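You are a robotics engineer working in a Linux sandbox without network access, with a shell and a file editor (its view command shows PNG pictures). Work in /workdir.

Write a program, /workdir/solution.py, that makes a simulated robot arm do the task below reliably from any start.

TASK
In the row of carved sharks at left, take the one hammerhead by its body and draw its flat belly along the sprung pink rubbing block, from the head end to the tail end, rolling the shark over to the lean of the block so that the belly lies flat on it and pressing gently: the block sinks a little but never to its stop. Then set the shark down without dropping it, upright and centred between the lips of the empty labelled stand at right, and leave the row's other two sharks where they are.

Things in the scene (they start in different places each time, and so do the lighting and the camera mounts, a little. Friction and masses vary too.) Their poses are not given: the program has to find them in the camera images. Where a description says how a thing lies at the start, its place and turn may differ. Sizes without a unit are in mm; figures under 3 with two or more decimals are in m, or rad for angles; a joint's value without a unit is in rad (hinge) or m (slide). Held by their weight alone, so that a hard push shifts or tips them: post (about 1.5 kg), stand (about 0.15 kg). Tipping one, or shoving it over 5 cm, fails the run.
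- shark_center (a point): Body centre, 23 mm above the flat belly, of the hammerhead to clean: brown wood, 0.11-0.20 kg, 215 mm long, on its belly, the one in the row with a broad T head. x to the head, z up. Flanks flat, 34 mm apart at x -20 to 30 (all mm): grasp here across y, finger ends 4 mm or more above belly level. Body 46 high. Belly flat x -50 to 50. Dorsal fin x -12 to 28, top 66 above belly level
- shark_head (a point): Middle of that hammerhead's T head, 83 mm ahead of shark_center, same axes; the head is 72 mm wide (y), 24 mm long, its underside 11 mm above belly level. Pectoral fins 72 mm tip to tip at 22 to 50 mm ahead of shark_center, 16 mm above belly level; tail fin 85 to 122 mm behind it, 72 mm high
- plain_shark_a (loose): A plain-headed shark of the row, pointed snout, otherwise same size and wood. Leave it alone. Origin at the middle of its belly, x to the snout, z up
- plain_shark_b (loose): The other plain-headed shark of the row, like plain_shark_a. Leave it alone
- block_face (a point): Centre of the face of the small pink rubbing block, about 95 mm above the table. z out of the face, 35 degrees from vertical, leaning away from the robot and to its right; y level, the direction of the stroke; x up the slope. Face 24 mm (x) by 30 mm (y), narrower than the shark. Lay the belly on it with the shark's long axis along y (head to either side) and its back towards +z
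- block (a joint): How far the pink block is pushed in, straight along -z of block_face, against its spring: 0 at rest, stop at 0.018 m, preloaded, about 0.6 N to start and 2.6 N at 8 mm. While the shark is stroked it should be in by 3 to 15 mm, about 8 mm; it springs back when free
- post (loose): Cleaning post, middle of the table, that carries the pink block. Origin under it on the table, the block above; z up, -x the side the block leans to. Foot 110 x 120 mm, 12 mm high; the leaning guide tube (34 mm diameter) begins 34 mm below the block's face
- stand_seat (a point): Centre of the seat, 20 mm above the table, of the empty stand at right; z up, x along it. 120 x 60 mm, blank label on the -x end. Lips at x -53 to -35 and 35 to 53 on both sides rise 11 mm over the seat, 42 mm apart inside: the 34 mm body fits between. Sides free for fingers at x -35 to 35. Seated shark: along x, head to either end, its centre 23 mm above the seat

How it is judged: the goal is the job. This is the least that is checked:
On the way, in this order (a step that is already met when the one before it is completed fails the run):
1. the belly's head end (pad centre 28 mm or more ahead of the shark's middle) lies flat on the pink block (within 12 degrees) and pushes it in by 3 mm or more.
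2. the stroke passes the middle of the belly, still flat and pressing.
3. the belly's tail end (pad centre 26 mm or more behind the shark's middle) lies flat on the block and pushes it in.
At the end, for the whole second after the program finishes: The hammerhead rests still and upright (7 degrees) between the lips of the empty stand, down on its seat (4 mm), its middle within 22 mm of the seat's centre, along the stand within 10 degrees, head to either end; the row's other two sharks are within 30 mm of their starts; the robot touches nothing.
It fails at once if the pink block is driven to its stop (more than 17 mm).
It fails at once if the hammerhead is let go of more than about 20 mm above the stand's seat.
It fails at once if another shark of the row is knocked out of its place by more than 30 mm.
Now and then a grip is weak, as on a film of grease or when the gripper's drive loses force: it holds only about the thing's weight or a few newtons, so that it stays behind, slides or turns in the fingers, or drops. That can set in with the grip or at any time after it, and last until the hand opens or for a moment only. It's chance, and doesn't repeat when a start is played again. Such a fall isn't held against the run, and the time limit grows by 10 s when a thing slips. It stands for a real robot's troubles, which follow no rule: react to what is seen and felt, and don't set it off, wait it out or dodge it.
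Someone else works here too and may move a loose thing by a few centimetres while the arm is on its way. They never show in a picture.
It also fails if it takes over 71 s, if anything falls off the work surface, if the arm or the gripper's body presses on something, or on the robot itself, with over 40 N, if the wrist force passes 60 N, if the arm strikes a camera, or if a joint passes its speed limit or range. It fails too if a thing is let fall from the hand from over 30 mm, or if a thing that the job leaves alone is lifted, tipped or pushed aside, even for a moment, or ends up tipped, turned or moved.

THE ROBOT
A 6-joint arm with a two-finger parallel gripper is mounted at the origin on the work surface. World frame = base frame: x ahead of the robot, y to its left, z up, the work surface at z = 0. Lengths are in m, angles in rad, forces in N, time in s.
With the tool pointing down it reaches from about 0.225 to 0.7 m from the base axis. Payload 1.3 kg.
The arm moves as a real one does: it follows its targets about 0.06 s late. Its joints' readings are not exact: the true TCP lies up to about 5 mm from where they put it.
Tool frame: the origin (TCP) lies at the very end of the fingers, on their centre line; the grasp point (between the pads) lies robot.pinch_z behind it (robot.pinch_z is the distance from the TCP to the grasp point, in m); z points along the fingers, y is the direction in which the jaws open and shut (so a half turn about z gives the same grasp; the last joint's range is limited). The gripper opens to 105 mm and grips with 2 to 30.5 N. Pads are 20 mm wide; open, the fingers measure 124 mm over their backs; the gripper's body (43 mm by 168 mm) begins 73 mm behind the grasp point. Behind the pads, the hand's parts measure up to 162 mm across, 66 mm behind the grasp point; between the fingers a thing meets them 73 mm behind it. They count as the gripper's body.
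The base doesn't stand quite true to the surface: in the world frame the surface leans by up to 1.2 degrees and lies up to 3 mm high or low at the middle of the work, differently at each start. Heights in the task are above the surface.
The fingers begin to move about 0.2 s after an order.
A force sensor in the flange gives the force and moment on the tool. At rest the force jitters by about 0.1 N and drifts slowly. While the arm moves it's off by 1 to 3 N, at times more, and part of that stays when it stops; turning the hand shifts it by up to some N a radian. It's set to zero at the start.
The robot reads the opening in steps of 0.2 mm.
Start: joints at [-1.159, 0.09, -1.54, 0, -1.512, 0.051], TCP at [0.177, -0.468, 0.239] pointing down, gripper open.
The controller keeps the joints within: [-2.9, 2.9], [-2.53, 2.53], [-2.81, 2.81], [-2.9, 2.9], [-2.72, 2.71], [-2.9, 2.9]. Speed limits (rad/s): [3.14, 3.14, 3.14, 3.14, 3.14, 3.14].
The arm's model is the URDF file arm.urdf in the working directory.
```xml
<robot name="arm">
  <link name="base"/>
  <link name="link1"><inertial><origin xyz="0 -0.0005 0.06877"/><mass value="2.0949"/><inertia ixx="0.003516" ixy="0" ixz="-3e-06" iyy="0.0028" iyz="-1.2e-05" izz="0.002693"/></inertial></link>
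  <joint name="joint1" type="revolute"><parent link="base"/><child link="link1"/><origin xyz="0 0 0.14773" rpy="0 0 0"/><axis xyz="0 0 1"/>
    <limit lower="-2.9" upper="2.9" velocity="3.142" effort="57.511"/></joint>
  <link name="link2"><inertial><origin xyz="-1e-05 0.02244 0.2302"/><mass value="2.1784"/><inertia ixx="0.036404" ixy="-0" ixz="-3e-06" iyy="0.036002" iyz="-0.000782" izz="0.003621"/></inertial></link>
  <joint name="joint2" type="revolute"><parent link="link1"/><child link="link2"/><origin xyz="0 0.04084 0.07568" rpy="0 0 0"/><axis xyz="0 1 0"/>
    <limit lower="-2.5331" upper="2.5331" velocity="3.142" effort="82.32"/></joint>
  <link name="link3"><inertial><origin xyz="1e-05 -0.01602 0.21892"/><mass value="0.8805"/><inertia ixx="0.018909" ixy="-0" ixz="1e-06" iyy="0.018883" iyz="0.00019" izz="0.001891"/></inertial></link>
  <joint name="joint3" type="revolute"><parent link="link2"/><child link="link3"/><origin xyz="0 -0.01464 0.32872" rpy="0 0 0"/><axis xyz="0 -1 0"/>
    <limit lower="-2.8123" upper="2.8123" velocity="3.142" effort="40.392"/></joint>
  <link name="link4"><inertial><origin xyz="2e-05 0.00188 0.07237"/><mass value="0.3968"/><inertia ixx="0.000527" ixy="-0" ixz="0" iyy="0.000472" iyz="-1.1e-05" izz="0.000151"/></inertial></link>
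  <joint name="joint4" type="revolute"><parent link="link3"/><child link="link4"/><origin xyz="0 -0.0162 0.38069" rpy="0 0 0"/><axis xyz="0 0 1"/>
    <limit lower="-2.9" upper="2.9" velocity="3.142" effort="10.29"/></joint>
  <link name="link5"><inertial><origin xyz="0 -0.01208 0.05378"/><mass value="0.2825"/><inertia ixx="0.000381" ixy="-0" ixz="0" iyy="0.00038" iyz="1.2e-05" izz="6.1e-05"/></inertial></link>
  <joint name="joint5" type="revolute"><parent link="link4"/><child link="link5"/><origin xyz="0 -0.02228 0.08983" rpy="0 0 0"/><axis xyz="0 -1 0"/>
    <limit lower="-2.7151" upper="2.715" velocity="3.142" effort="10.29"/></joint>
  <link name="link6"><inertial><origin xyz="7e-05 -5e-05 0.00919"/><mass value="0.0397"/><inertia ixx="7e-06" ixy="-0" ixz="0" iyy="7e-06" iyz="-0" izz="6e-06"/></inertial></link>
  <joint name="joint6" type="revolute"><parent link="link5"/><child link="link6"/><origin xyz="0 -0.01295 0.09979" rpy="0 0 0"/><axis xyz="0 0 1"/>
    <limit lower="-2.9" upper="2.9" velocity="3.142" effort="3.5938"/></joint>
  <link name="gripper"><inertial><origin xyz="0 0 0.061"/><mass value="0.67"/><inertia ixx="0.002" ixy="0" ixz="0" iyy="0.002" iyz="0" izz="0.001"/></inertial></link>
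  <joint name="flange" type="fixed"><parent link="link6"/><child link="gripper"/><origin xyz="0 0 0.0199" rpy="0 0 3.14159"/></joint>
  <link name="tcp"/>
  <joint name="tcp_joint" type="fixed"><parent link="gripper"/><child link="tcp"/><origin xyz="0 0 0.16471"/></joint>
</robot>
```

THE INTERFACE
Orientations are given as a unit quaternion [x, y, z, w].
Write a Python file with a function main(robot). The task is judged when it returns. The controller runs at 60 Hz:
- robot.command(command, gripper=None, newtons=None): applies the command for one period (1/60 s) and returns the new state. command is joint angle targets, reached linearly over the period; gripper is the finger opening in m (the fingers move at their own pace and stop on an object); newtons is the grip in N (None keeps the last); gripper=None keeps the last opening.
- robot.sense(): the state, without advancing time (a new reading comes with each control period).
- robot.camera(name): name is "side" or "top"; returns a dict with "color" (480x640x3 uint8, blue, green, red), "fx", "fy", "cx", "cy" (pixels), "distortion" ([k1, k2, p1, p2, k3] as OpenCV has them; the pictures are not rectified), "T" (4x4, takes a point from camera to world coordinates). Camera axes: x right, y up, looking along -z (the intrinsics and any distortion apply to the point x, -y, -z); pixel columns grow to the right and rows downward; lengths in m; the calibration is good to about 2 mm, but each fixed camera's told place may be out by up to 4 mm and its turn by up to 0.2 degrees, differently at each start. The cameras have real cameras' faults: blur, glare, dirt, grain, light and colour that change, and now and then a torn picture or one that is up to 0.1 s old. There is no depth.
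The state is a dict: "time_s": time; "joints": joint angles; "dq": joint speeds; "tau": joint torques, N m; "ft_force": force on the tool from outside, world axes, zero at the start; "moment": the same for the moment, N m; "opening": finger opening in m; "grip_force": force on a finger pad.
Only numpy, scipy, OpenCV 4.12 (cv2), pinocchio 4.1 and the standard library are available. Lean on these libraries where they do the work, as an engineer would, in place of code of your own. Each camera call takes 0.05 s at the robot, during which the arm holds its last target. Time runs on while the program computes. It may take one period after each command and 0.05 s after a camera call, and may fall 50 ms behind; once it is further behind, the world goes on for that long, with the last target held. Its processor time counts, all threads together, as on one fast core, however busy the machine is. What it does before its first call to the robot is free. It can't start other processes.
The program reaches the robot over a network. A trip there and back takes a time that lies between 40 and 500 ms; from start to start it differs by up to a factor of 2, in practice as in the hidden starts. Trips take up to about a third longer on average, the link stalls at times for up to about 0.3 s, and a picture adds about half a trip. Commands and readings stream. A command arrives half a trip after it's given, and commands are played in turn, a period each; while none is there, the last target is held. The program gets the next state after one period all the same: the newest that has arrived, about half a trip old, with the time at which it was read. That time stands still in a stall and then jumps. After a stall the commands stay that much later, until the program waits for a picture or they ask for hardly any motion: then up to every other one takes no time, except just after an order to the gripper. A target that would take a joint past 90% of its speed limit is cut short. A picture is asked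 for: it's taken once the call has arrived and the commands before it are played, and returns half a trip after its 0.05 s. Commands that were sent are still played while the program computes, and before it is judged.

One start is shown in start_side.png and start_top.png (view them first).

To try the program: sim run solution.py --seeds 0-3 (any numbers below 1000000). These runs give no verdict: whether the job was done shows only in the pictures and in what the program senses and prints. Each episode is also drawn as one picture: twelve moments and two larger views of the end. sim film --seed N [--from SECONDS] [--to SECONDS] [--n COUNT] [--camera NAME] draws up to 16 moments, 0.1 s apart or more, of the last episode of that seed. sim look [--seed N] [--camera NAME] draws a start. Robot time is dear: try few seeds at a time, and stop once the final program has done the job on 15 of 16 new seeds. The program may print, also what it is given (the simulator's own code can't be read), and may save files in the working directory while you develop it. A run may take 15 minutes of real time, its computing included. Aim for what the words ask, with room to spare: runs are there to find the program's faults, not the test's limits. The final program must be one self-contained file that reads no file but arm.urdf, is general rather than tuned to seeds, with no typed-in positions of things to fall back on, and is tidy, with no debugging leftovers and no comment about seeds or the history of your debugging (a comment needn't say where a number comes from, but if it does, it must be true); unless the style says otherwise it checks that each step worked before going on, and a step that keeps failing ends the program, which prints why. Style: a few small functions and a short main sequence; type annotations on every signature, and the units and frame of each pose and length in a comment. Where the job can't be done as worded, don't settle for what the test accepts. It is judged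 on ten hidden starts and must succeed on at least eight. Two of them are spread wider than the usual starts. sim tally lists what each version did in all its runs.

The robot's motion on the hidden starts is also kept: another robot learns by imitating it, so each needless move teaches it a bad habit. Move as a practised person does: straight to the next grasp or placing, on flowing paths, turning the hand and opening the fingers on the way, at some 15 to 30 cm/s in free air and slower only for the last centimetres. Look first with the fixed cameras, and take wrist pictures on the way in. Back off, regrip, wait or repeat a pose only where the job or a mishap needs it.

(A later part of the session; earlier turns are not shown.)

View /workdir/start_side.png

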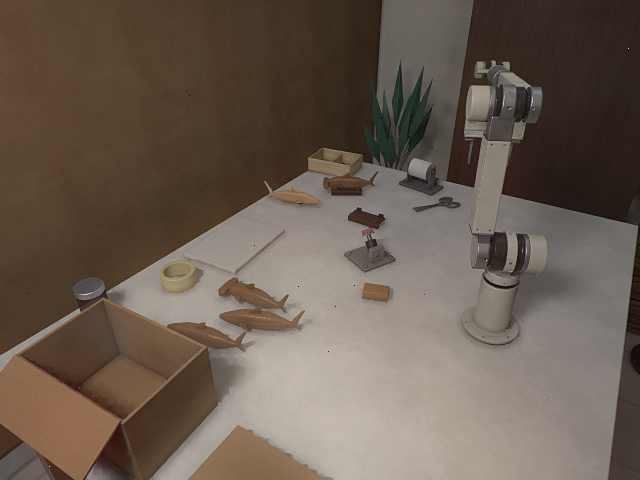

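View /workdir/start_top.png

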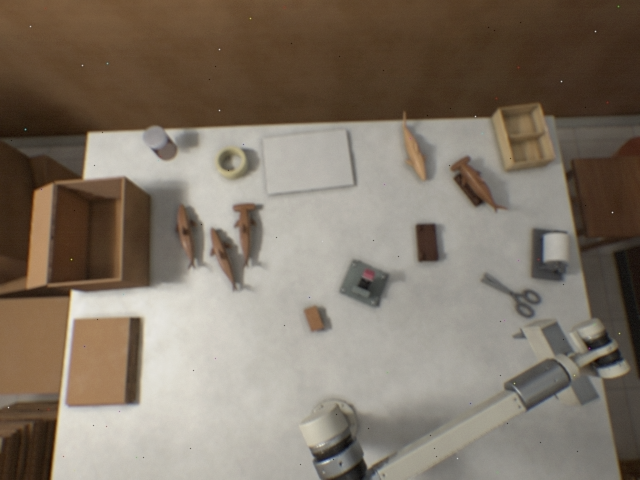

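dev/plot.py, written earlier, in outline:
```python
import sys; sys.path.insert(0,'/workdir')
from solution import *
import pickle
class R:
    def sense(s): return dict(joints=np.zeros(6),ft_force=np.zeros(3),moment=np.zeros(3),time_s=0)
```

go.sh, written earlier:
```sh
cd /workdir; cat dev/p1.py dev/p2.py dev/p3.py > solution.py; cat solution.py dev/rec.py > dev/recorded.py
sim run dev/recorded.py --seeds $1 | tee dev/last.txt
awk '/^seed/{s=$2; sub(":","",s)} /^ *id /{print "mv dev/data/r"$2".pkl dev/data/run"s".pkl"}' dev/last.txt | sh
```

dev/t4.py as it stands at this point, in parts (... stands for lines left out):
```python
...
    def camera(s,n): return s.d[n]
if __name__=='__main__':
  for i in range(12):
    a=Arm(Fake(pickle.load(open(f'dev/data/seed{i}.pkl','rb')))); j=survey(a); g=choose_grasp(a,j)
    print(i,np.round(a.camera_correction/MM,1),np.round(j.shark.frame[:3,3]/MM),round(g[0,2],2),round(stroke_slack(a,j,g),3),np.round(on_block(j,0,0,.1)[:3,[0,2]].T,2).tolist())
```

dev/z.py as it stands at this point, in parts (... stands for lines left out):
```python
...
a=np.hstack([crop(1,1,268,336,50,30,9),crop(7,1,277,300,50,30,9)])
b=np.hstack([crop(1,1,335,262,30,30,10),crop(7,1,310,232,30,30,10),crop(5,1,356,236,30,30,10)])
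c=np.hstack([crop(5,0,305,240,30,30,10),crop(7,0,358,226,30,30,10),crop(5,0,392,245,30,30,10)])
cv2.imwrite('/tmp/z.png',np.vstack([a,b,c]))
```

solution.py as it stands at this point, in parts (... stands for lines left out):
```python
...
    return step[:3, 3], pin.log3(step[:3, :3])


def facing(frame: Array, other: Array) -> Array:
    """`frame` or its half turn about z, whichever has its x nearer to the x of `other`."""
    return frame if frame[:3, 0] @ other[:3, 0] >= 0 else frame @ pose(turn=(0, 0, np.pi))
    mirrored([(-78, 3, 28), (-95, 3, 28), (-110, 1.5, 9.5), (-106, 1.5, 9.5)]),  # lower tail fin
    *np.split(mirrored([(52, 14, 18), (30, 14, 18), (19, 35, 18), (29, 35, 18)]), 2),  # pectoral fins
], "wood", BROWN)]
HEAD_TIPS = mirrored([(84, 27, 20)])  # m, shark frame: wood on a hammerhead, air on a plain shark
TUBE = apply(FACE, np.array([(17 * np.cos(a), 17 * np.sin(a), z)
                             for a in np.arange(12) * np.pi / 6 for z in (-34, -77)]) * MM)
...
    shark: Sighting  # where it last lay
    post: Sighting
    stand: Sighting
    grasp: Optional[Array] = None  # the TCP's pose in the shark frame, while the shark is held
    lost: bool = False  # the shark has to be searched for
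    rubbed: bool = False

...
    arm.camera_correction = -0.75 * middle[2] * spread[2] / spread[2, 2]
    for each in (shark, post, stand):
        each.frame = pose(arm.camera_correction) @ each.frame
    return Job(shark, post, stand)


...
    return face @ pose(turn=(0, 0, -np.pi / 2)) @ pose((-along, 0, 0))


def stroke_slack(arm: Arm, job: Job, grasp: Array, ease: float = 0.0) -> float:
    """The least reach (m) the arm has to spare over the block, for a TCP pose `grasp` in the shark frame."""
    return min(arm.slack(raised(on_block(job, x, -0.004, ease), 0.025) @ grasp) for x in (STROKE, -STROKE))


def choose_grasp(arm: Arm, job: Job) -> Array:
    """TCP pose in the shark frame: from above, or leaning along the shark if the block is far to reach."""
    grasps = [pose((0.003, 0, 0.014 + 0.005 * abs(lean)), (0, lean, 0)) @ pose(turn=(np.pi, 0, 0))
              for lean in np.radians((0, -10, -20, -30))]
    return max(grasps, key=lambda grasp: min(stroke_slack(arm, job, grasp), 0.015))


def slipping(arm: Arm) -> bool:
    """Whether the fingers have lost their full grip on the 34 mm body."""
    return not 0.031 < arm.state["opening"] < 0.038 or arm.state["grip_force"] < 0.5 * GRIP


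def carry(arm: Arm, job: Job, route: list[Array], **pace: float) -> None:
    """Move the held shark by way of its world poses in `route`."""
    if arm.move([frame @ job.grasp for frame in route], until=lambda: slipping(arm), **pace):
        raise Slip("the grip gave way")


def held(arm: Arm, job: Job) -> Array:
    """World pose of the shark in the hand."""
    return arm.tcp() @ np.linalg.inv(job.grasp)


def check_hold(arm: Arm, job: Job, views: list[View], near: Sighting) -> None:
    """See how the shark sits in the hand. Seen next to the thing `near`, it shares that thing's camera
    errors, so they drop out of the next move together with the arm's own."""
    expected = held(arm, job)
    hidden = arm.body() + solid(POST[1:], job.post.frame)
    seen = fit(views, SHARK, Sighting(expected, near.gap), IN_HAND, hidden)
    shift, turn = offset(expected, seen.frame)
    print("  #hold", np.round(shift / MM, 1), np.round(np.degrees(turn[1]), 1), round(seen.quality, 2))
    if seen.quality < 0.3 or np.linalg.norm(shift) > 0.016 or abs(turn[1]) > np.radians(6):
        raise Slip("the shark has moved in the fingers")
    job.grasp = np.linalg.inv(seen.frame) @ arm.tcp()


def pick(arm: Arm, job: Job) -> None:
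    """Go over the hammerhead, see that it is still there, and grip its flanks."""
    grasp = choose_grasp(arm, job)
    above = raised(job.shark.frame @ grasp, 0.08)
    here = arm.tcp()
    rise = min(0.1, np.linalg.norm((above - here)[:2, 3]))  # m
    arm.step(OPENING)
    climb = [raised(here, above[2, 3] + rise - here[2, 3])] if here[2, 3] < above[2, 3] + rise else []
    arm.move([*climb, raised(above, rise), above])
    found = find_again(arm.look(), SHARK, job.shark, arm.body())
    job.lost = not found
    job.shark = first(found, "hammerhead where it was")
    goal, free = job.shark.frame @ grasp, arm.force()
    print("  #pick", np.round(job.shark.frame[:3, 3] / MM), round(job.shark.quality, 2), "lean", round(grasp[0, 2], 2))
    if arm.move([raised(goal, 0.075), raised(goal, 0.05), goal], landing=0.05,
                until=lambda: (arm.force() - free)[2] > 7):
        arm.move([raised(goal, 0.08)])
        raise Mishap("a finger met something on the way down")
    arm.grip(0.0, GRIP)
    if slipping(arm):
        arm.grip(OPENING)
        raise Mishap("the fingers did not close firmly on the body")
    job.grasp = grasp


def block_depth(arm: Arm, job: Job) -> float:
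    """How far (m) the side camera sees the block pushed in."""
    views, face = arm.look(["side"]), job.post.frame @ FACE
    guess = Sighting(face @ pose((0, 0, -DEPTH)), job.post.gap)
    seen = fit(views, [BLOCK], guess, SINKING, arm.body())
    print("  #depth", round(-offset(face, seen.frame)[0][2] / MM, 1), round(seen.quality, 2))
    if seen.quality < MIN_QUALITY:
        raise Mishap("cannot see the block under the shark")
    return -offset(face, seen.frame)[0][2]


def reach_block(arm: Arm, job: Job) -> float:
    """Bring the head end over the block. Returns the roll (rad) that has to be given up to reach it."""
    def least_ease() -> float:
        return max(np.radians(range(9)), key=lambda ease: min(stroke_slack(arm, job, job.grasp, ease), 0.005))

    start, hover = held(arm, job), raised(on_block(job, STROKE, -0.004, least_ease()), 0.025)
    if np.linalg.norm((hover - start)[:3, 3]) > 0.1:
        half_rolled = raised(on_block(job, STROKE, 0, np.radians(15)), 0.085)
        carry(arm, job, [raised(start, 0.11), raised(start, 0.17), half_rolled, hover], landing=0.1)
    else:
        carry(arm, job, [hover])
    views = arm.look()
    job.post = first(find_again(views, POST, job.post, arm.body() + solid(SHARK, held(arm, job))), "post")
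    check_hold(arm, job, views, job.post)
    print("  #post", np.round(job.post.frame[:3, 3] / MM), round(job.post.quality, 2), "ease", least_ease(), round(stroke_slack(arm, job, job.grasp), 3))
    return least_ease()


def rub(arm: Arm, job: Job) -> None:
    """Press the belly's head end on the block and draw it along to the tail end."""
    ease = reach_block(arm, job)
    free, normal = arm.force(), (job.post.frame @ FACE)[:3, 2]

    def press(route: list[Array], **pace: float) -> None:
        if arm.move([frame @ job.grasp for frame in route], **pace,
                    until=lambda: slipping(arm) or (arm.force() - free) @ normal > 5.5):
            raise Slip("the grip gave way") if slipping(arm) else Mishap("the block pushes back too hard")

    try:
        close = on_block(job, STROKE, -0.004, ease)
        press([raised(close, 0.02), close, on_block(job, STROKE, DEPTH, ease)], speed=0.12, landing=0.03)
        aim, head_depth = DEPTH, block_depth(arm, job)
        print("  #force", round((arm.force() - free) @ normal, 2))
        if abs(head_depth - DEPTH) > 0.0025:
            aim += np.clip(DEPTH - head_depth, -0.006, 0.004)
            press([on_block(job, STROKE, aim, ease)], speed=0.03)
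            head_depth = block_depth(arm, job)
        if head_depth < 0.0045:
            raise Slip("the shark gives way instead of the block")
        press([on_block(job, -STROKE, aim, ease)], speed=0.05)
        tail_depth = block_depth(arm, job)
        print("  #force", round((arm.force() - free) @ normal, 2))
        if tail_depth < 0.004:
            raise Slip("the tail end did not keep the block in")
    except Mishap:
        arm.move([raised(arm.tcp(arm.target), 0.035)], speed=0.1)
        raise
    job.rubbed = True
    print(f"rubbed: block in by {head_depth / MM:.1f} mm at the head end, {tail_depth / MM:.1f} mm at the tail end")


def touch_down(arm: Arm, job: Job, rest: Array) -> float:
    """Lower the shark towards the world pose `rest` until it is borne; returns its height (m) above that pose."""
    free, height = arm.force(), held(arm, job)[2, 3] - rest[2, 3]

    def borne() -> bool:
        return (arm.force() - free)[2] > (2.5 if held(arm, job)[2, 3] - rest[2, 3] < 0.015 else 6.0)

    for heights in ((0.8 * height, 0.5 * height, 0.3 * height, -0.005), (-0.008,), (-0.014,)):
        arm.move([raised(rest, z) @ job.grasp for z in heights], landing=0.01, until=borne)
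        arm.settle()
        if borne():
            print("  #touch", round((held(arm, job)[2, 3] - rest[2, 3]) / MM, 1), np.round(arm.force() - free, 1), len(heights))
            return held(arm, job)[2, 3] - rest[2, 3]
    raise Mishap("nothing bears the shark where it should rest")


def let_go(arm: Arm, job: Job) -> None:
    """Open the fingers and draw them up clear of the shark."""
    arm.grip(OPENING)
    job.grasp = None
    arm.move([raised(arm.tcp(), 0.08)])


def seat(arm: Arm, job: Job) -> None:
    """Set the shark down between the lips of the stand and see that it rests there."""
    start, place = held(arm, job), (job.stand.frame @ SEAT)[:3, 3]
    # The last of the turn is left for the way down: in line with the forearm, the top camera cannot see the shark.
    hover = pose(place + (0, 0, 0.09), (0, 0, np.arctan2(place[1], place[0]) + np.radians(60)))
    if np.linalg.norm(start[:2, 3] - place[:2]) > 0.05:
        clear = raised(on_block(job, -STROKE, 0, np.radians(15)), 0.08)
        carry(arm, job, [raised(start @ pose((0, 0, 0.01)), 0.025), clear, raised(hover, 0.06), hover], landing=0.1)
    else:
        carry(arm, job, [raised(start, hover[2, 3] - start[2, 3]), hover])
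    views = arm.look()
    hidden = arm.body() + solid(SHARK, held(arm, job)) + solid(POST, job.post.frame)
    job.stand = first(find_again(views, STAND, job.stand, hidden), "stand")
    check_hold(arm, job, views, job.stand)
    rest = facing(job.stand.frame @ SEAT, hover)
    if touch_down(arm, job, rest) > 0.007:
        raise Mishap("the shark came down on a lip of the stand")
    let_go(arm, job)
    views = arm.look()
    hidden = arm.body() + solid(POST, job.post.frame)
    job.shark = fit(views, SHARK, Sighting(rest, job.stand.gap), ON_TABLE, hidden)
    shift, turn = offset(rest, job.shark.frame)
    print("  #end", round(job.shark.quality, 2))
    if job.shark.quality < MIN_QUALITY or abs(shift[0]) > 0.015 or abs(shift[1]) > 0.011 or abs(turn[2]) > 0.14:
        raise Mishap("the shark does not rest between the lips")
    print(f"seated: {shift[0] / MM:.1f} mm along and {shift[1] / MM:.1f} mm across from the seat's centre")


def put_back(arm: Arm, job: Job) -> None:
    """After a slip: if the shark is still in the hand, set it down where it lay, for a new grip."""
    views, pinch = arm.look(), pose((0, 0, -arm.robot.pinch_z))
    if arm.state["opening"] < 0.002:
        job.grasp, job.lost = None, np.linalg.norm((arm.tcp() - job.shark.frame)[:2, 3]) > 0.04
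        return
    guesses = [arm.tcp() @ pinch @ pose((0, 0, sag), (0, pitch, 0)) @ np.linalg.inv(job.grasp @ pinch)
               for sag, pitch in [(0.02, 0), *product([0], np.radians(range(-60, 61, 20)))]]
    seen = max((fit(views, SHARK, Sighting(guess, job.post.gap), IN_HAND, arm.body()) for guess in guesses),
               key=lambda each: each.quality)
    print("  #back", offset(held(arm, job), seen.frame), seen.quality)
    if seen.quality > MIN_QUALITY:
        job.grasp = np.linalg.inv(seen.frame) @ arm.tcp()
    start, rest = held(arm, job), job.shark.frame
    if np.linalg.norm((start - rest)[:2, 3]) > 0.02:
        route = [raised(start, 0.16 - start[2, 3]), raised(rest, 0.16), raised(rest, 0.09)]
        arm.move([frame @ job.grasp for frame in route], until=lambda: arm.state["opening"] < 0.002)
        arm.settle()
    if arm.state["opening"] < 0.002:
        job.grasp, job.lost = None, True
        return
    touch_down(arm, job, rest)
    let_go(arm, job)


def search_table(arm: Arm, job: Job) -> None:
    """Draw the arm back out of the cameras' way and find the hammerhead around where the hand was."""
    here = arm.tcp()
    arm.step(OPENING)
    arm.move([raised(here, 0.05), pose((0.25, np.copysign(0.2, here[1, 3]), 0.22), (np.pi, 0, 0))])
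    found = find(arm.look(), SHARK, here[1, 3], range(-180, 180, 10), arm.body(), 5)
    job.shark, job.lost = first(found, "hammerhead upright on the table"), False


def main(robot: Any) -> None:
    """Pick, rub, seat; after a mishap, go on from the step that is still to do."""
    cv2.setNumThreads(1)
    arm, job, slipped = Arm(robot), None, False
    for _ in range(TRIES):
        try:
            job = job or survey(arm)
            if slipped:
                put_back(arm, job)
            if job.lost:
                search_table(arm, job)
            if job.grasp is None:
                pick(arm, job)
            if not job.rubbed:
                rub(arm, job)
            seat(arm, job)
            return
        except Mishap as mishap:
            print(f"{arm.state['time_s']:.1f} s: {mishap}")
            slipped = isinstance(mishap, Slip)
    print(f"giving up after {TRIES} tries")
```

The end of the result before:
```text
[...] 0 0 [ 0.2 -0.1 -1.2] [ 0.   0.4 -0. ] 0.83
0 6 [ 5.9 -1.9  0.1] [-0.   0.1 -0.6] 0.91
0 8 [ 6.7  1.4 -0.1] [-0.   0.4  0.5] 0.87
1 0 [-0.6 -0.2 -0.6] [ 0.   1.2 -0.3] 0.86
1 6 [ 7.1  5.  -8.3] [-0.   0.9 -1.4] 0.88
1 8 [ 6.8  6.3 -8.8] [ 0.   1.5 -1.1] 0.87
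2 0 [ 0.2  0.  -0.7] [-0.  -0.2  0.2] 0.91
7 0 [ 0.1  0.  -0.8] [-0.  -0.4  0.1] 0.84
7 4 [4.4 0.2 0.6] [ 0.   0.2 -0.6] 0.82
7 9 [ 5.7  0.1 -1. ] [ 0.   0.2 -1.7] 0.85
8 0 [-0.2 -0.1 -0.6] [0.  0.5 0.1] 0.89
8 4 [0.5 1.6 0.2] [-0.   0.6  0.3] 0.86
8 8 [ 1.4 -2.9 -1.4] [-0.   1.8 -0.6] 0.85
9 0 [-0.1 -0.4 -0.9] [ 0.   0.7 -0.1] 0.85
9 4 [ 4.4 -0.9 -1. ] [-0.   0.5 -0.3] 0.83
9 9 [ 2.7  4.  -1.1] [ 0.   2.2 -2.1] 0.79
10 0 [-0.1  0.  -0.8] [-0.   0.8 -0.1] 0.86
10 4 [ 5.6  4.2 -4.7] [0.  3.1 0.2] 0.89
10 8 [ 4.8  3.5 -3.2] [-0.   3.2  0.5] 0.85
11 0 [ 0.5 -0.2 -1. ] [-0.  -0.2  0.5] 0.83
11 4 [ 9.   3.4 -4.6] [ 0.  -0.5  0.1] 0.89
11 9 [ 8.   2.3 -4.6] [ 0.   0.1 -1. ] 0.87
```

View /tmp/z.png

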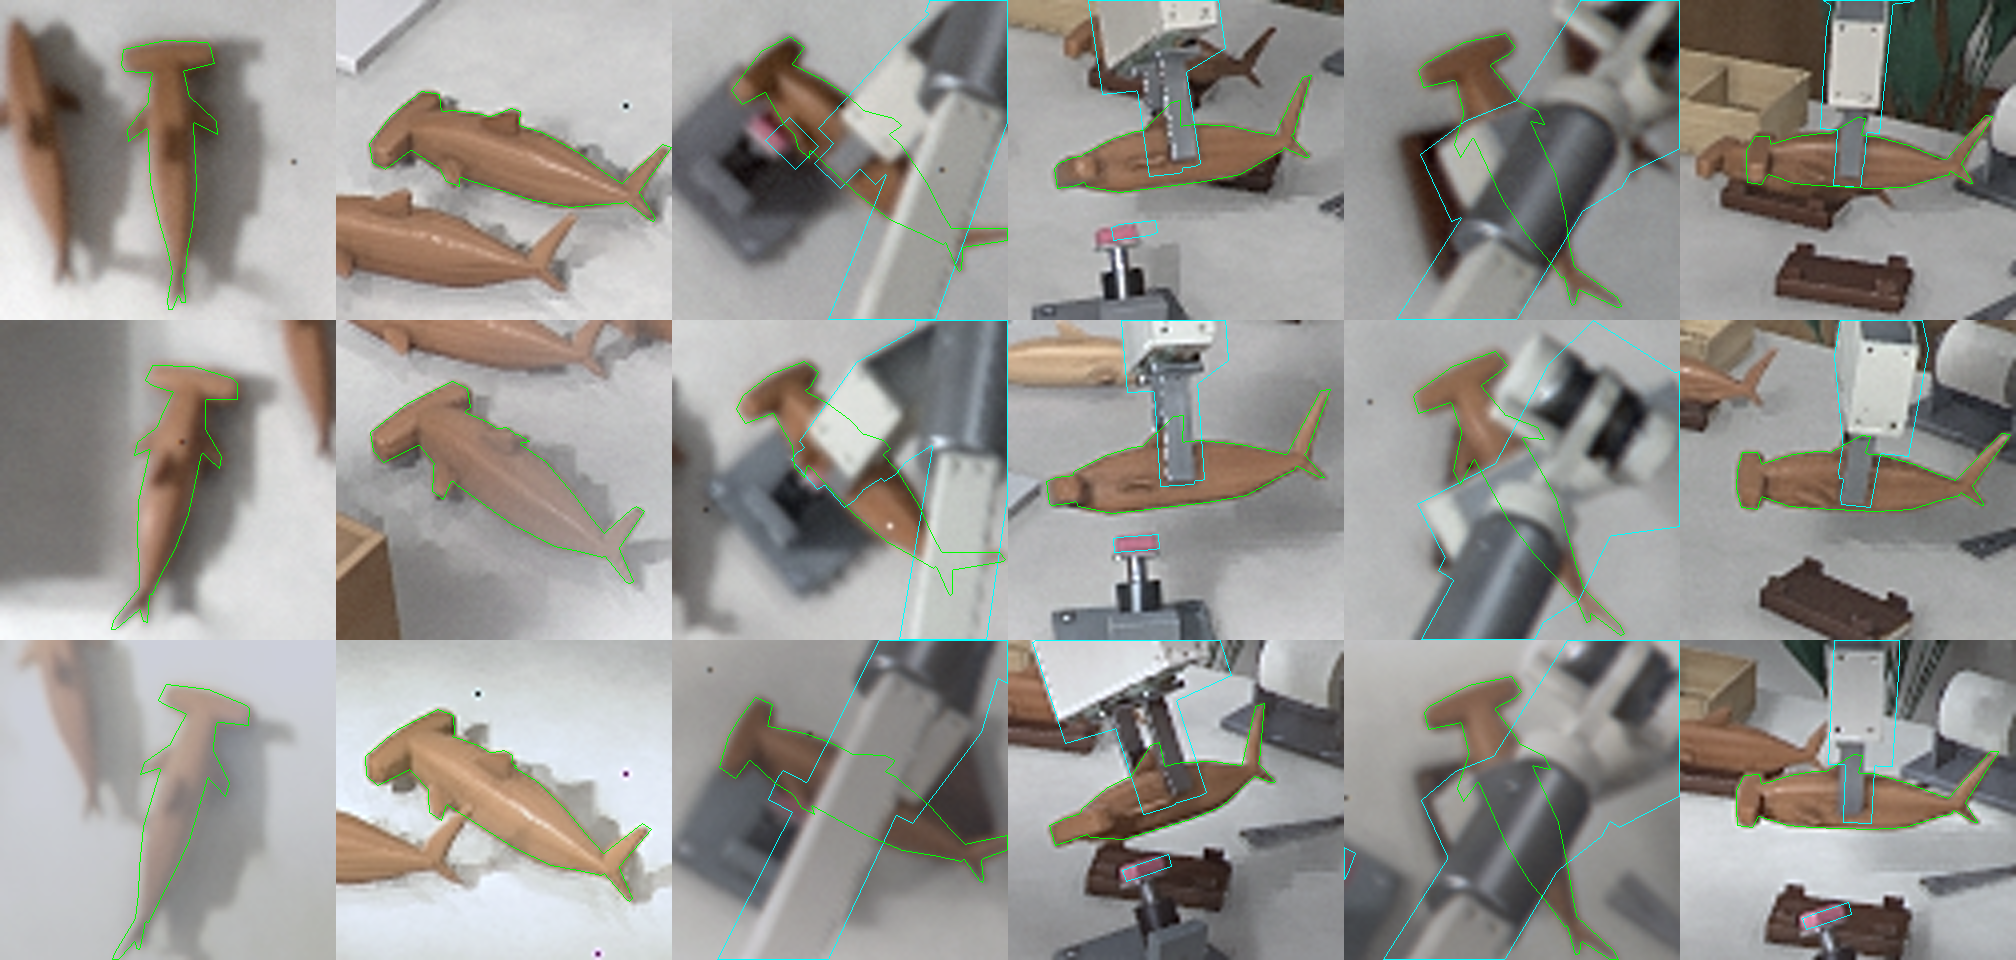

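```bash
cd /workdir; python3 - <<'E'
import re
s=open('dev/p1.py').read()
a=s.index('RIBS = '); b=s.index('HEAD_TIPS')
s=s[:a]+'''RIBS = [rib(*r) for r in ((-88, 4.7, 18.6, 29), (-70, 7.3, 12, 35), (-50, 11.8, 4, 42), (-20, 17, 2, 48),
                          (30, 17, 2, 48), (50, 15, 2.4, 44.3), (74, 11.3, 10, 35.6))]
# The shark as its colour shows it: the underside is in shade, which puts the outline 2 mm high.
SHARK = [Part([
    np.vstack(RIBS[:2]), np.vstack(RIBS[1:]),
    mirrored([(x, y, z) for x, y in ((95, 0), (91, 32.6), (78, 35), (73.5, 6)) for z in (14.5, 30.7)]),  # head
    mirrored([(25.4, 3, 46), (-6.3, 3, 46), (-10, 1.5, 67.3), (-3, 1.5, 67.3)]),  # dorsal fin
    mirrored([(-84, 3, 30), (-98, 3, 30), (-122, 1.5, 75), (-115.5, 1.5, 75)]),  # upper tail fin
    mirrored([(-76, 3, 30), (-96, 3, 30), (-109, 1.5, 10.6), (-107, 1.5, 10.6)]),  # lower tail fin
    *np.split(mirrored([(52.5, 14, 20.5), (32, 14, 20.5), (19, 35, 20.5), (29, 35, 20.5)]), 2),  # pectoral fins
], "wood", BROWN)]
'''+s[b:].replace('(84, 27, 20)','(84, 27, 22)')
open('dev/p1.py','w').write(s)

s=open('dev/p3.py').read()
s=s.replace('''    grasp: Optional[Array] = None''','''    first_views: list[View]
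    grasp: Optional[Array] = None''').replace('''    lost: bool''','''    slipped: bool = False  # the present grip has given way
    lost: bool''').replace("Job(shark, post, stand)","Job(shark, post, stand, views)").replace("(0.003, 0, 0.014 +","(0.004, 0, 0.014 +").replace("TRIES = 5","TRIES = 6")
s=s[:s.index('def slipping')]+'''def slipping(arm: Arm) -> bool:
    """Whether the fingers have lost their full grip on the 34 mm body."""
    return not 0.031 < arm.state["opening"] < 0.038 or arm.state["grip_force"] < 0.5 * GRIP


def empty(arm: Arm) -> bool:
    """Whether the fingers have shut on nothing."""
    return arm.state["opening"] < 0.002


def held(arm: Arm, job: Job) -> Array:
    """World pose of the shark in the hand."""
    return arm.tcp() @ np.linalg.inv(job.grasp)


def carry(arm: Arm, job: Job, end: Array, trouble: Callable[[Arm], bool]) -> None:
    """Take the shark to the world pose `end`, in an arc over the post and the other sharks unless it is near."""
    def aloft(frame: Array) -> Array:
        half_upright = pose(turn=np.cross(frame[:3, 2], (0, 0, 0.5))) @ pose(-frame[:3, 3]) @ frame
        return pose((*frame[:2, 3], CARRY_HEIGHT)) @ half_upright

    start = held(arm, job)
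    if apart(start, end) > 0.05:
        route = [raised(start, 0.65 * (CARRY_HEIGHT - start[2, 3])), aloft(start), aloft(end), end]
    else:
        route = [raised(start, max(end[2, 3] - start[2, 3], 0))] * 2 + [end]
    if arm.move([frame @ job.grasp for frame in route], landing=0.1, until=lambda: trouble(arm)):
        raise Slip("the grip gave way")


def see_hold(arm: Arm, job: Job, views: list[View], near: Sighting) -> None:
    """Measure how the shark sits in the hand. Seen next to the thing `near`, it shares that thing's camera
    errors, so they drop out of the next move together with the arm's own."""
    if empty(arm):
        raise Slip("the shark has dropped")
    expected, hidden = held(arm, job), arm.body() + solid(POST[1:], job.post.frame)
    seen = fit(views, SHARK, Sighting(expected, near.gap), IN_HAND, hidden)
    pivot = apply(job.grasp, np.array([0, 0, -arm.robot.pinch_z]))  # m, shark frame
    for sag, pitch in [(0.015, 0), (0.03, 0), (0.045, 0), *product([0.005], np.radians((15, -15, 35, -35, 60, -60)))]:
        if seen.quality < 0.6:
            guess = Sighting(raised(expected, -sag) @ pose(pivot, (0, pitch, 0)) @ pose(-pivot), near.gap)
            seen = max(seen, fit(views, SHARK, guess, IN_HAND, hidden), key=lambda each: each.quality)
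    print("  #hold", np.round(offset(expected, seen.frame)[0] / MM, 1), np.round(np.degrees(offset(expected, seen.frame)[1][1]), 1), round(seen.quality, 2))
    if seen.quality < 0.3:
        raise Mishap("cannot see the shark in the hand")
    job.grasp = np.linalg.inv(seen.frame) @ arm.tcp()


def check_unmoved(expected: Array, seen: Array) -> None:
    """Two world poses of the held shark must agree to within the errors of the cameras and the arm."""
    shift, turn = offset(expected, seen)
    if np.linalg.norm(shift) > 0.017 or abs(turn[1]) > np.radians(6):
        raise Slip("the shark has moved in the fingers")


def pick(arm: Arm, job: Job) -> None:
    """Go over the hammerhead, see that it is still there, and grip its flanks."""
    grasp = choose_grasp(arm, job)
    here, above = arm.tcp(), raised(job.shark.frame @ grasp, CLEAR)
    top = raised(above, min(0.1, apart(here, above)))
    climb = [raised(here, top[2, 3] - here[2, 3])] if here[2, 3] < top[2, 3] else []
    arm.step(OPENING)
    arm.move([*climb, top, above])
    found = find_again(arm.look(), SHARK, job.shark, arm.body())
    job.lost = not found
    job.shark = first(found, "hammerhead where it was")
    goal, free = job.shark.frame @ grasp, arm.force()
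    print("  #pick", np.round(job.shark.frame[:3, 3] / MM), round(job.shark.quality, 2), "lean", round(grasp[0, 2], 2))
    if arm.move([raised(goal, CLEAR), raised(goal, 0.05), goal], landing=0.05,
                until=lambda: (arm.force() - free)[2] > 7):
        raise Mishap("the hand met something on the way down")
    arm.grip(0.0, GRIP)
    if slipping(arm):
        arm.grip(OPENING)
        raise Mishap("the fingers did not close firmly on the body")
    job.grasp = grasp


def reach_block(arm: Arm, job: Job) -> float:
    """Bring the head end over the block. Returns the roll (rad) that has to be given up to reach it."""
    def least_ease() -> float:
        return max(np.radians(range(9)), key=lambda ease: min(stroke_slack(arm, job, job.grasp, ease), 0.005))

    carry(arm, job, over_block(job, STROKE, least_ease()), slipping)
    views = arm.look()
    expected = held(arm, job)
    job.post = first(find_again(views, POST, job.post, arm.body() + solid(SHARK, expected)), "post")
    see_hold(arm, job, views, job.post)
    check_unmoved(expected, held(arm, job))
    print("  #post", np.round(job.post.frame[:3, 3] / MM), round(job.post.quality, 2), "ease", least_ease(), round(stroke_slack(arm, job, job.grasp), 3))
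    return least_ease()


def block_depth(arm: Arm, job: Job) -> float:
    """How far (m) the side camera sees the block pushed in; the shark must still lie flat on it."""
    views, face = arm.look(["side"]), job.post.frame @ FACE
    shark = fit(views, SHARK, Sighting(held(arm, job), job.post.gap), IN_HAND, arm.body())
    block = fit(views, [BLOCK], Sighting(face @ pose((0, 0, -DEPTH)), job.post.gap), SINKING, arm.body())
    print("  #depth", round(-offset(face, block.frame)[0][2] / MM, 1), round(block.quality, 2), np.round(offset(held(arm, job), shark.frame)[0] / MM, 1), np.round(np.degrees(offset(held(arm, job), shark.frame)[1][1]), 1), round(shark.quality, 2))
    check_unmoved(held(arm, job), shark.frame)
    if block.quality < MIN_QUALITY:
        raise Mishap("cannot see the block under the shark")
    return -offset(face, block.frame)[0][2]


def stroke(arm: Arm, job: Job, ease: float) -> None:
    """From above the block, press the belly's head end on it and draw the belly along to the tail end."""
    free, normal = arm.force(), (job.post.frame @ FACE)[:3, 2]

    def too_hard() -> bool:
        depth = (on_block(job, 0, 0) - held(arm, job))[:3, 3] @ normal  # m
        return (arm.force() - free) @ normal > 2.3 + np.interp(depth, (-0.001, 0, 0.008), (0, 0.6, 2.6))

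    def press(route: list[Array], **pace: float) -> None:
        if arm.move([frame @ job.grasp for frame in route], **pace, until=lambda: slipping(arm) or too_hard()):
            raise Slip("the grip gave way") if slipping(arm) else Mishap("the block pushes back too hard")

    close = on_block(job, STROKE, -0.004, ease)
    press([raised(close, 0.02), close, on_block(job, STROKE, DEPTH, ease)], speed=0.12, landing=0.025)
    aim, at_head = DEPTH, block_depth(arm, job)
    if abs(at_head - DEPTH) > 0.0025:
        aim += np.clip(DEPTH - at_head, -0.006, 0.005)
        press([on_block(job, STROKE, aim, ease)], speed=0.03)
        at_head = block_depth(arm, job)
    if at_head < 0.0045:
        raise Slip("the shark gives way instead of the block")
    press([on_block(job, -STROKE, aim, ease)], speed=0.05)
    at_tail = block_depth(arm, job)
    if at_tail < 0.004:
        raise Slip("the tail end did not keep the block in")
    print(f"rubbed: block in by {at_head / MM:.1f} mm at the head end, {at_tail / MM:.1f} mm at the tail end, "
          f"rolled to {35 - np.degrees(ease):.0f} degrees")


def rub(arm: Arm, job: Job) -> None:
    """Carry the shark to the block and stroke it; after a mishap, take it off the block."""
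    ease = reach_block(arm, job)
    try:
        stroke(arm, job, ease)
    except Mishap:
        arm.move([raised(arm.tcp(arm.target), 0.035)], speed=0.15)
        raise
    job.rubbed = True


def set_down(arm: Arm, job: Job, rest: Array, near: Sighting) -> None:
    """Lower the shark to the world pose `rest` until it is borne, let go, and draw the fingers clear."""
    def height() -> float:
        return held(arm, job)[2, 3] - rest[2, 3]

    def borne() -> bool:
        return (arm.force() - free)[2] > (2.5 if height() < 0.015 else 6.0)

    free = arm.force()
    for _ in range(3):
        route = [raised(rest, share * height()) for share in (0.8, 0.5, 0.3)] + [raised(rest, -0.005)]
        arm.move([frame @ job.grasp for frame in route], landing=0.01, until=lambda: borne() or empty(arm))
        arm.settle()
        print("  #touch", round(height() / MM, 1), np.round(arm.force() - free, 1))
        if borne():
            break
        see_hold(arm, job, arm.look(), near)  # in a weak grip it slides up the fingers unfelt
        if height() < 0.003:
            break
    if height() > 0.007:
        raise Mishap("the shark does not come all the way down")
    let_go(arm, job, rest)


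def let_go(arm: Arm, job: Job, rest: Array) -> None:
    """Open the fingers and draw them clear of the shark, which lies at the world pose `rest`."""
    arm.grip(OPENING)
    job.grasp, job.slipped = None, False
    arm.move([raised(arm.tcp(), (rest @ choose_grasp(arm, job) - arm.tcp())[2, 3] + CLEAR)])


def seat(arm: Arm, job: Job) -> None:
    """Set the shark down between the lips of the stand and see that it rests there."""
    place = (job.stand.frame @ SEAT)[:3, 3]  # m, world
    # The last of the turn is left for the way down: in line with the forearm, the top camera cannot see the shark.
    hover = pose(place + (0, 0, 0.09), (0, 0, np.arctan2(place[1], place[0]) + np.radians(60)))
    carry(arm, job, hover, empty)
    views, post = arm.look(), solid(POST, job.post.frame)
    job.stand = first(find_again(views, STAND, job.stand, arm.body() + post + solid(SHARK, held(arm, job))), "stand")
    see_hold(arm, job, views, job.stand)
    rest = facing(job.stand.frame @ SEAT, hover)
    set_down(arm, job, rest, job.stand)
    job.shark = fit(arm.look(), SHARK, Sighting(rest, job.stand.gap), ON_TABLE, arm.body() + post)
    shift, turn = offset(rest, job.shark.frame)
    print("  #end", round(job.shark.quality, 2))
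    if job.shark.quality < MIN_QUALITY or abs(shift[0]) > 0.015 or abs(shift[1]) > 0.009 or abs(turn[2]) > 0.14:
        raise Mishap("the shark does not rest between the lips")
    print(f"seated: {shift[0] / MM:.1f} mm along and {shift[1] / MM:.1f} mm across from the seat's centre")


def put_back(arm: Arm, job: Job) -> None:
    """After a slip, free the hand for a new grip: set the shark down where it lay, or on the stand if nearer."""
    arm.settle()
    away = apart(held(arm, job), job.shark.frame)
    if empty(arm):
        job.grasp, job.slipped, job.lost = None, False, away > 0.04
    elif away > 0.02 + apart(held(arm, job), job.stand.frame):
        seat(arm, job)
    else:
        if away > 0.02:
            carry(arm, job, raised(job.shark.frame, 0.09), empty)
        see_hold(arm, job, arm.look(), job.shark)
        if offset(job.shark.frame, held(arm, job))[0][2] > 0.004:
            set_down(arm, job, job.shark.frame, job.shark)
        else:
            let_go(arm, job, job.shark.frame)


def search_table(arm: Arm, job: Job) -> None:
    """Swing the arm out of the cameras' way and find the hammerhead around where it was lost."""
    def is_other(found: Sighting) -> bool:
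        """Whether it is a shark that already stood at right at the start."""
        return found.frame[1, 3] < 0 and fit(job.first_views, SHARK, found, ON_TABLE, []).quality > 0.55

    here = arm.tcp()
    arm.step(OPENING)
    arm.move([raised(here, 0.05), pose((0.3, -np.copysign(0.2, here[1, 3]), 0.2), (np.pi, 0, 0))])
    found = find(arm.look(), SHARK, here[1, 3], range(-180, 180, 10), arm.body(), 5)
    job.shark = first([each for each in found if not is_other(each)], "hammerhead upright on the table")
    job.lost = False


def main(robot: Any) -> None:
    """Pick, rub, seat; after a mishap, go on from the step that is still to do."""
    cv2.setNumThreads(1)
    arm, job = Arm(robot), None
    for _ in range(TRIES):
        try:
            job = job or survey(arm)
            if job.slipped:
                put_back(arm, job)
            if job.lost:
                search_table(arm, job)
            if job.grasp is None:
                pick(arm, job)
            if not job.rubbed:
                rub(arm, job)
            seat(arm, job)
            return
        except Mishap as mishap:
            print(f"{arm.state['time_s']:.1f} s: {mishap}")
            if isinstance(mishap, Slip):
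                job.slipped = True
    print(f"giving up after {TRIES} tries")
'''
s=s.replace("TRIES = 6","CLEAR = 0.08  # m above the grasp at which the finger ends clear the fins\nCARRY_HEIGHT = 0.175  # m, world z that carrying arcs draw the belly towards\nTRIES = 6")
s=s.replace('''def stroke_slack''','''def over_block(job: Job, along: float, ease: float) -> Array:
    """As `on_block`, but hovering where the cameras see both the belly and the block."""
    return raised(on_block(job, along, -0.004, ease), 0.025)


def stroke_slack''').replace("raised(on_block(job, x, -0.004, ease), 0.025) @ grasp","over_block(job, x, ease) @ grasp")
# lost remembers where
s=s.replace("lost: bool = False  # the shark has to be searched for","lost_at: Optional[Array] = None  # world pose around which the shark has to be searched for")
s=s.replace("job.lost = not found","job.lost_at = None if found else job.shark.frame")
s=s.replace("job.grasp, job.slipped, job.lost = None, False, away > 0.04","job.grasp, job.slipped, job.lost_at = None, False, arm.tcp() if away > 0.04 else None")
s=s.replace("if job.lost:","if job.lost_at is not None:").replace("job.lost = False","job.lost_at = None")
s=s.replace('''    here = arm.tcp()
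    arm.step(OPENING)
    arm.move([raised(here, 0.05), pose((0.3, -np.copysign(0.2, here[1, 3]), 0.2), (np.pi, 0, 0))])
    found = find(arm.look(), SHARK, here[1, 3],''','''    here, y = arm.tcp(), job.lost_at[1, 3]
    aside = pose((0.3, y - np.copysign(0.25, y), 0.2), (np.pi, 0, 0))
    arm.step(OPENING)
    arm.move([raised(here, aside[2, 3] - here[2, 3]), aside])
    found = find(arm.look(), SHARK, y,''')
open('dev/p3.py','w').write(s)
s=open('dev/p1.py').read()
s=s.replace('''def facing(''','''def apart(one: Array, other: Array) -> float:
    """Level distance (m) between two world poses."""
    return float(np.linalg.norm((one - other)[:2, 3]))


def facing(''')
open('dev/p1.py','w').write(s)
E
cat dev/p1.py dev/p2.py dev/p3.py > solution.py
cat > dev/t5.py <<'E'
from plot import *
ims=[]
for i in range(12):
    d=pickle.load(open(f'dev/data/seed{i}.pkl','rb')); v=View(*d[0])
    X,Y=np.meshgrid(np.arange(.75,.25,-.002),np.arange(.7,.1,-.002),indexing='ij')
    uv=np.float32(v.project(np.c_[X.ravel(),Y.ravel(),0*X.ravel()])).reshape(*X.shape,2)
    im=cv2.remap(d[0][1]['color'],uv,None,cv2.INTER_LINEAR)
    for y in (.6,.5,.4): cv2.line(im,(int((.7-y)/.002),0),(int((.7-y)/.002),300),(0,255,0))
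    ims.append(im)
cv2.imwrite('/tmp/z.png',np.vstack([np.hstack(ims[k:k+4]) for k in (0,4,8)]))
E
python3 dev/t5.py; sh dev/go.sh 12-17
```

View /tmp/z.png

```text
seed 12: ran (23.67 s, 1.18 s of it while the program computed)
  peaks (forces smoothed over 0.04 s; joint_speed as a share of its limit): {'wrist_N': 7.11, 'joint_speed': 0.38}
  printed:
      #pick [561. 419.  -4.] 0.81 lean 0.0
      #hold [ 6.5  2.4 -1.1] -0.7 0.84
      #post [480.  -5.   1.] 0.79 ease 0.0 0.132
      #depth 7.3 0.78 [ 0.4 -1.7  0.5] 0.1 0.73
      #depth 7.3 0.7 [-0.4 -1.6 -0.2] 0.3 0.8
    rubbed: block in by 7.3 mm at the head end, 7.3 mm at the tail end, rolled to 35 degrees
      #hold [0.4 2.6 2.8] -0.2 0.77
      #touch 0.4 [-2.   0.9  6.2]
      #end 0.84
    seated: -1.0 mm along and 1.2 mm across from the seat's centre
    id 2468364
seed 13: ran (23.75 s, 1.46 s of it while the program computed)
  peaks (forces smoothed over 0.04 s; joint_speed as a share of its limit): {'wrist_N': 13.55, 'joint_speed': 0.43}; upsets: ['post was moved 32 mm at 9.2 s']
  printed:
      #pick [544. 411.   4.] 0.73 lean 0.0
      #hold [ 5.3 -0.  -2.1] 0.7 0.85
      #post [ 531. -142.   -1.] 0.83 ease 0.0 0.058
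      #depth 7.3 0.79 [ 0.2 -1.5 -0. ] -0.0 0.81
      #depth 7.5 0.79 [ 0.3 -0.8 -0.4] 0.3 0.78
    rubbed: block in by 7.3 mm at the head end, 7.5 mm at the tail end, rolled to 35 degrees
      #hold [ 1.5  0.5 -1.1] 0.1 0.83
      #touch -0.0 [-3.5  2.   7.5]
      #end 0.8
    seated: 1.0 mm along and 2.1 mm across from the seat's centre
    id 2925905
seed 14: ran (21.76 s, 1.21 s of it while the program computed)
  peaks (forces smoothed over 0.04 s; joint_speed as a share of its limit): {'wrist_N': 14.68, 'joint_speed': 0.45}
  printed:
      #pick [449. 389.  -2.] 0.8 lean 0.0
      #hold [ 8.5  5.  -6.8] 2.9 0.81
      #post [588. -18.   2.] 0.83 ease 0.0 0.023
      #depth 7.4 0.84 [ 0.2 -0.1  0.2] -0.2 0.76
      #depth 7.7 0.82 [-2.7 -4.3  0. ] 0.1 0.7
    rubbed: block in by 7.4 mm at the head end, 7.7 mm at the tail end, rolled to 35 degrees
      #hold [-1.9 -0.5  3.5] 0.1 0.82
      #touch 0.7 [-2.   0.2  8.9]
      #end 0.82
    seated: -0.0 mm along and -0.2 mm across from the seat's centre
    id 2634563
seed 15: ran (22.33 s, 1.19 s of it while the program computed)
  peaks (forces smoothed over 0.04 s; joint_speed as a share of its limit): {'wrist_N': 11.67, 'joint_speed': 0.44}
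  printed:
      #pick [555. 133.   1.] 0.88 lean 0.0
      #hold [ 7.6  6.3 -3.9] -0.1 0.82
      #post [533. -47.  -1.] 0.81 ease 0.0 0.076
      #depth 9.6 0.77 [ 0.3  0.1 -0.6] -0.3 0.85
      #depth 8.2 0.78 [-0.2 -0.4 -0.5] 0.4 0.81
    rubbed: block in by 9.6 mm at the head end, 8.2 mm at the tail end, rolled to 35 degrees
      #hold [-0.8 -2.   3.5] -0.2 0.81
      #touch 0.5 [-0.9  2.5  9.6]
      #end 0.88
    seated: -1.8 mm along and -0.2 mm across from the seat's centre
    id 2451820
seed 16: ran (21.88 s, 1.31 s of it while the program computed)
  peaks (forces smoothed over 0.04 s; joint_speed as a share of its limit): {'wrist_N': 9.07, 'joint_speed': 0.43}; upsets: ['post was moved 20 mm at 3.2 s']
  printed:
      #pick [447. 382.  -2.] 0.85 lean 0.0
      #hold [ 2.6  1.2 -0.8] -0.0 0.89
      #post [555.  -5.   2.] 0.72 ease 0.0 0.054
      #depth 9.2 0.65 [ 0.8  0.  -0.6] -0.0 0.82
      #depth 8.0 0.7 [ 0.3  1.  -0.3] 0.2 0.84
    rubbed: block in by 9.2 mm at the head end, 8.0 mm at the tail end, rolled to 35 degrees
      #hold [ 1.4 -1.5  0.8] -0.1 0.89
      #touch 0.4 [-2.4  1.7  9.3]
      #end 0.88
    seated: 0.5 mm along and -2.9 mm across from the seat's centre
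    id 2579451
seed 17: ran (21.79 s, 1.27 s of it while the program computed)
  peaks (forces smoothed over 0.04 s; joint_speed as a share of its limit): {'wrist_N': 8.41, 'joint_speed': 0.45}
  printed:
      #pick [553.  41.   4.] 0.89 lean 0.0
      #hold [ 9.4  9.1 -4.4] 0.2 0.81
      #post [578. -99.   3.] 0.75 ease 0.0 0.015
      #depth 6.9 0.85 [-2.3 -4.7 -0. ] -0.4 0.67
      #depth 8.1 0.81 [-1.4 -1.  -0.6] 0.0 0.75
    rubbed: block in by 6.9 mm at the head end, 8.1 mm at the tail end, rolled to 35 degrees
      #hold [-3.1 -1.3  4.4] -0.4 0.86
      #touch -1.9 [-0.8  2.7  8.1]
      #end 0.83
    seated: -3.3 mm along and 1.5 mm across from the seat's centre
    id 2770369
seed 12 drawn, picture: /workdir/pics/film_27_12.png
seed 13 drawn, picture: /workdir/pics/film_27_13.png
seed 14 drawn, picture: /workdir/pics/film_27_14.png
seed 15 drawn, picture: /workdir/pics/film_27_15.png
seed 16 drawn, picture: /workdir/pics/film_27_16.png
seed 17 drawn, picture: /workdir/pics/film_27_17.png
6 run
```

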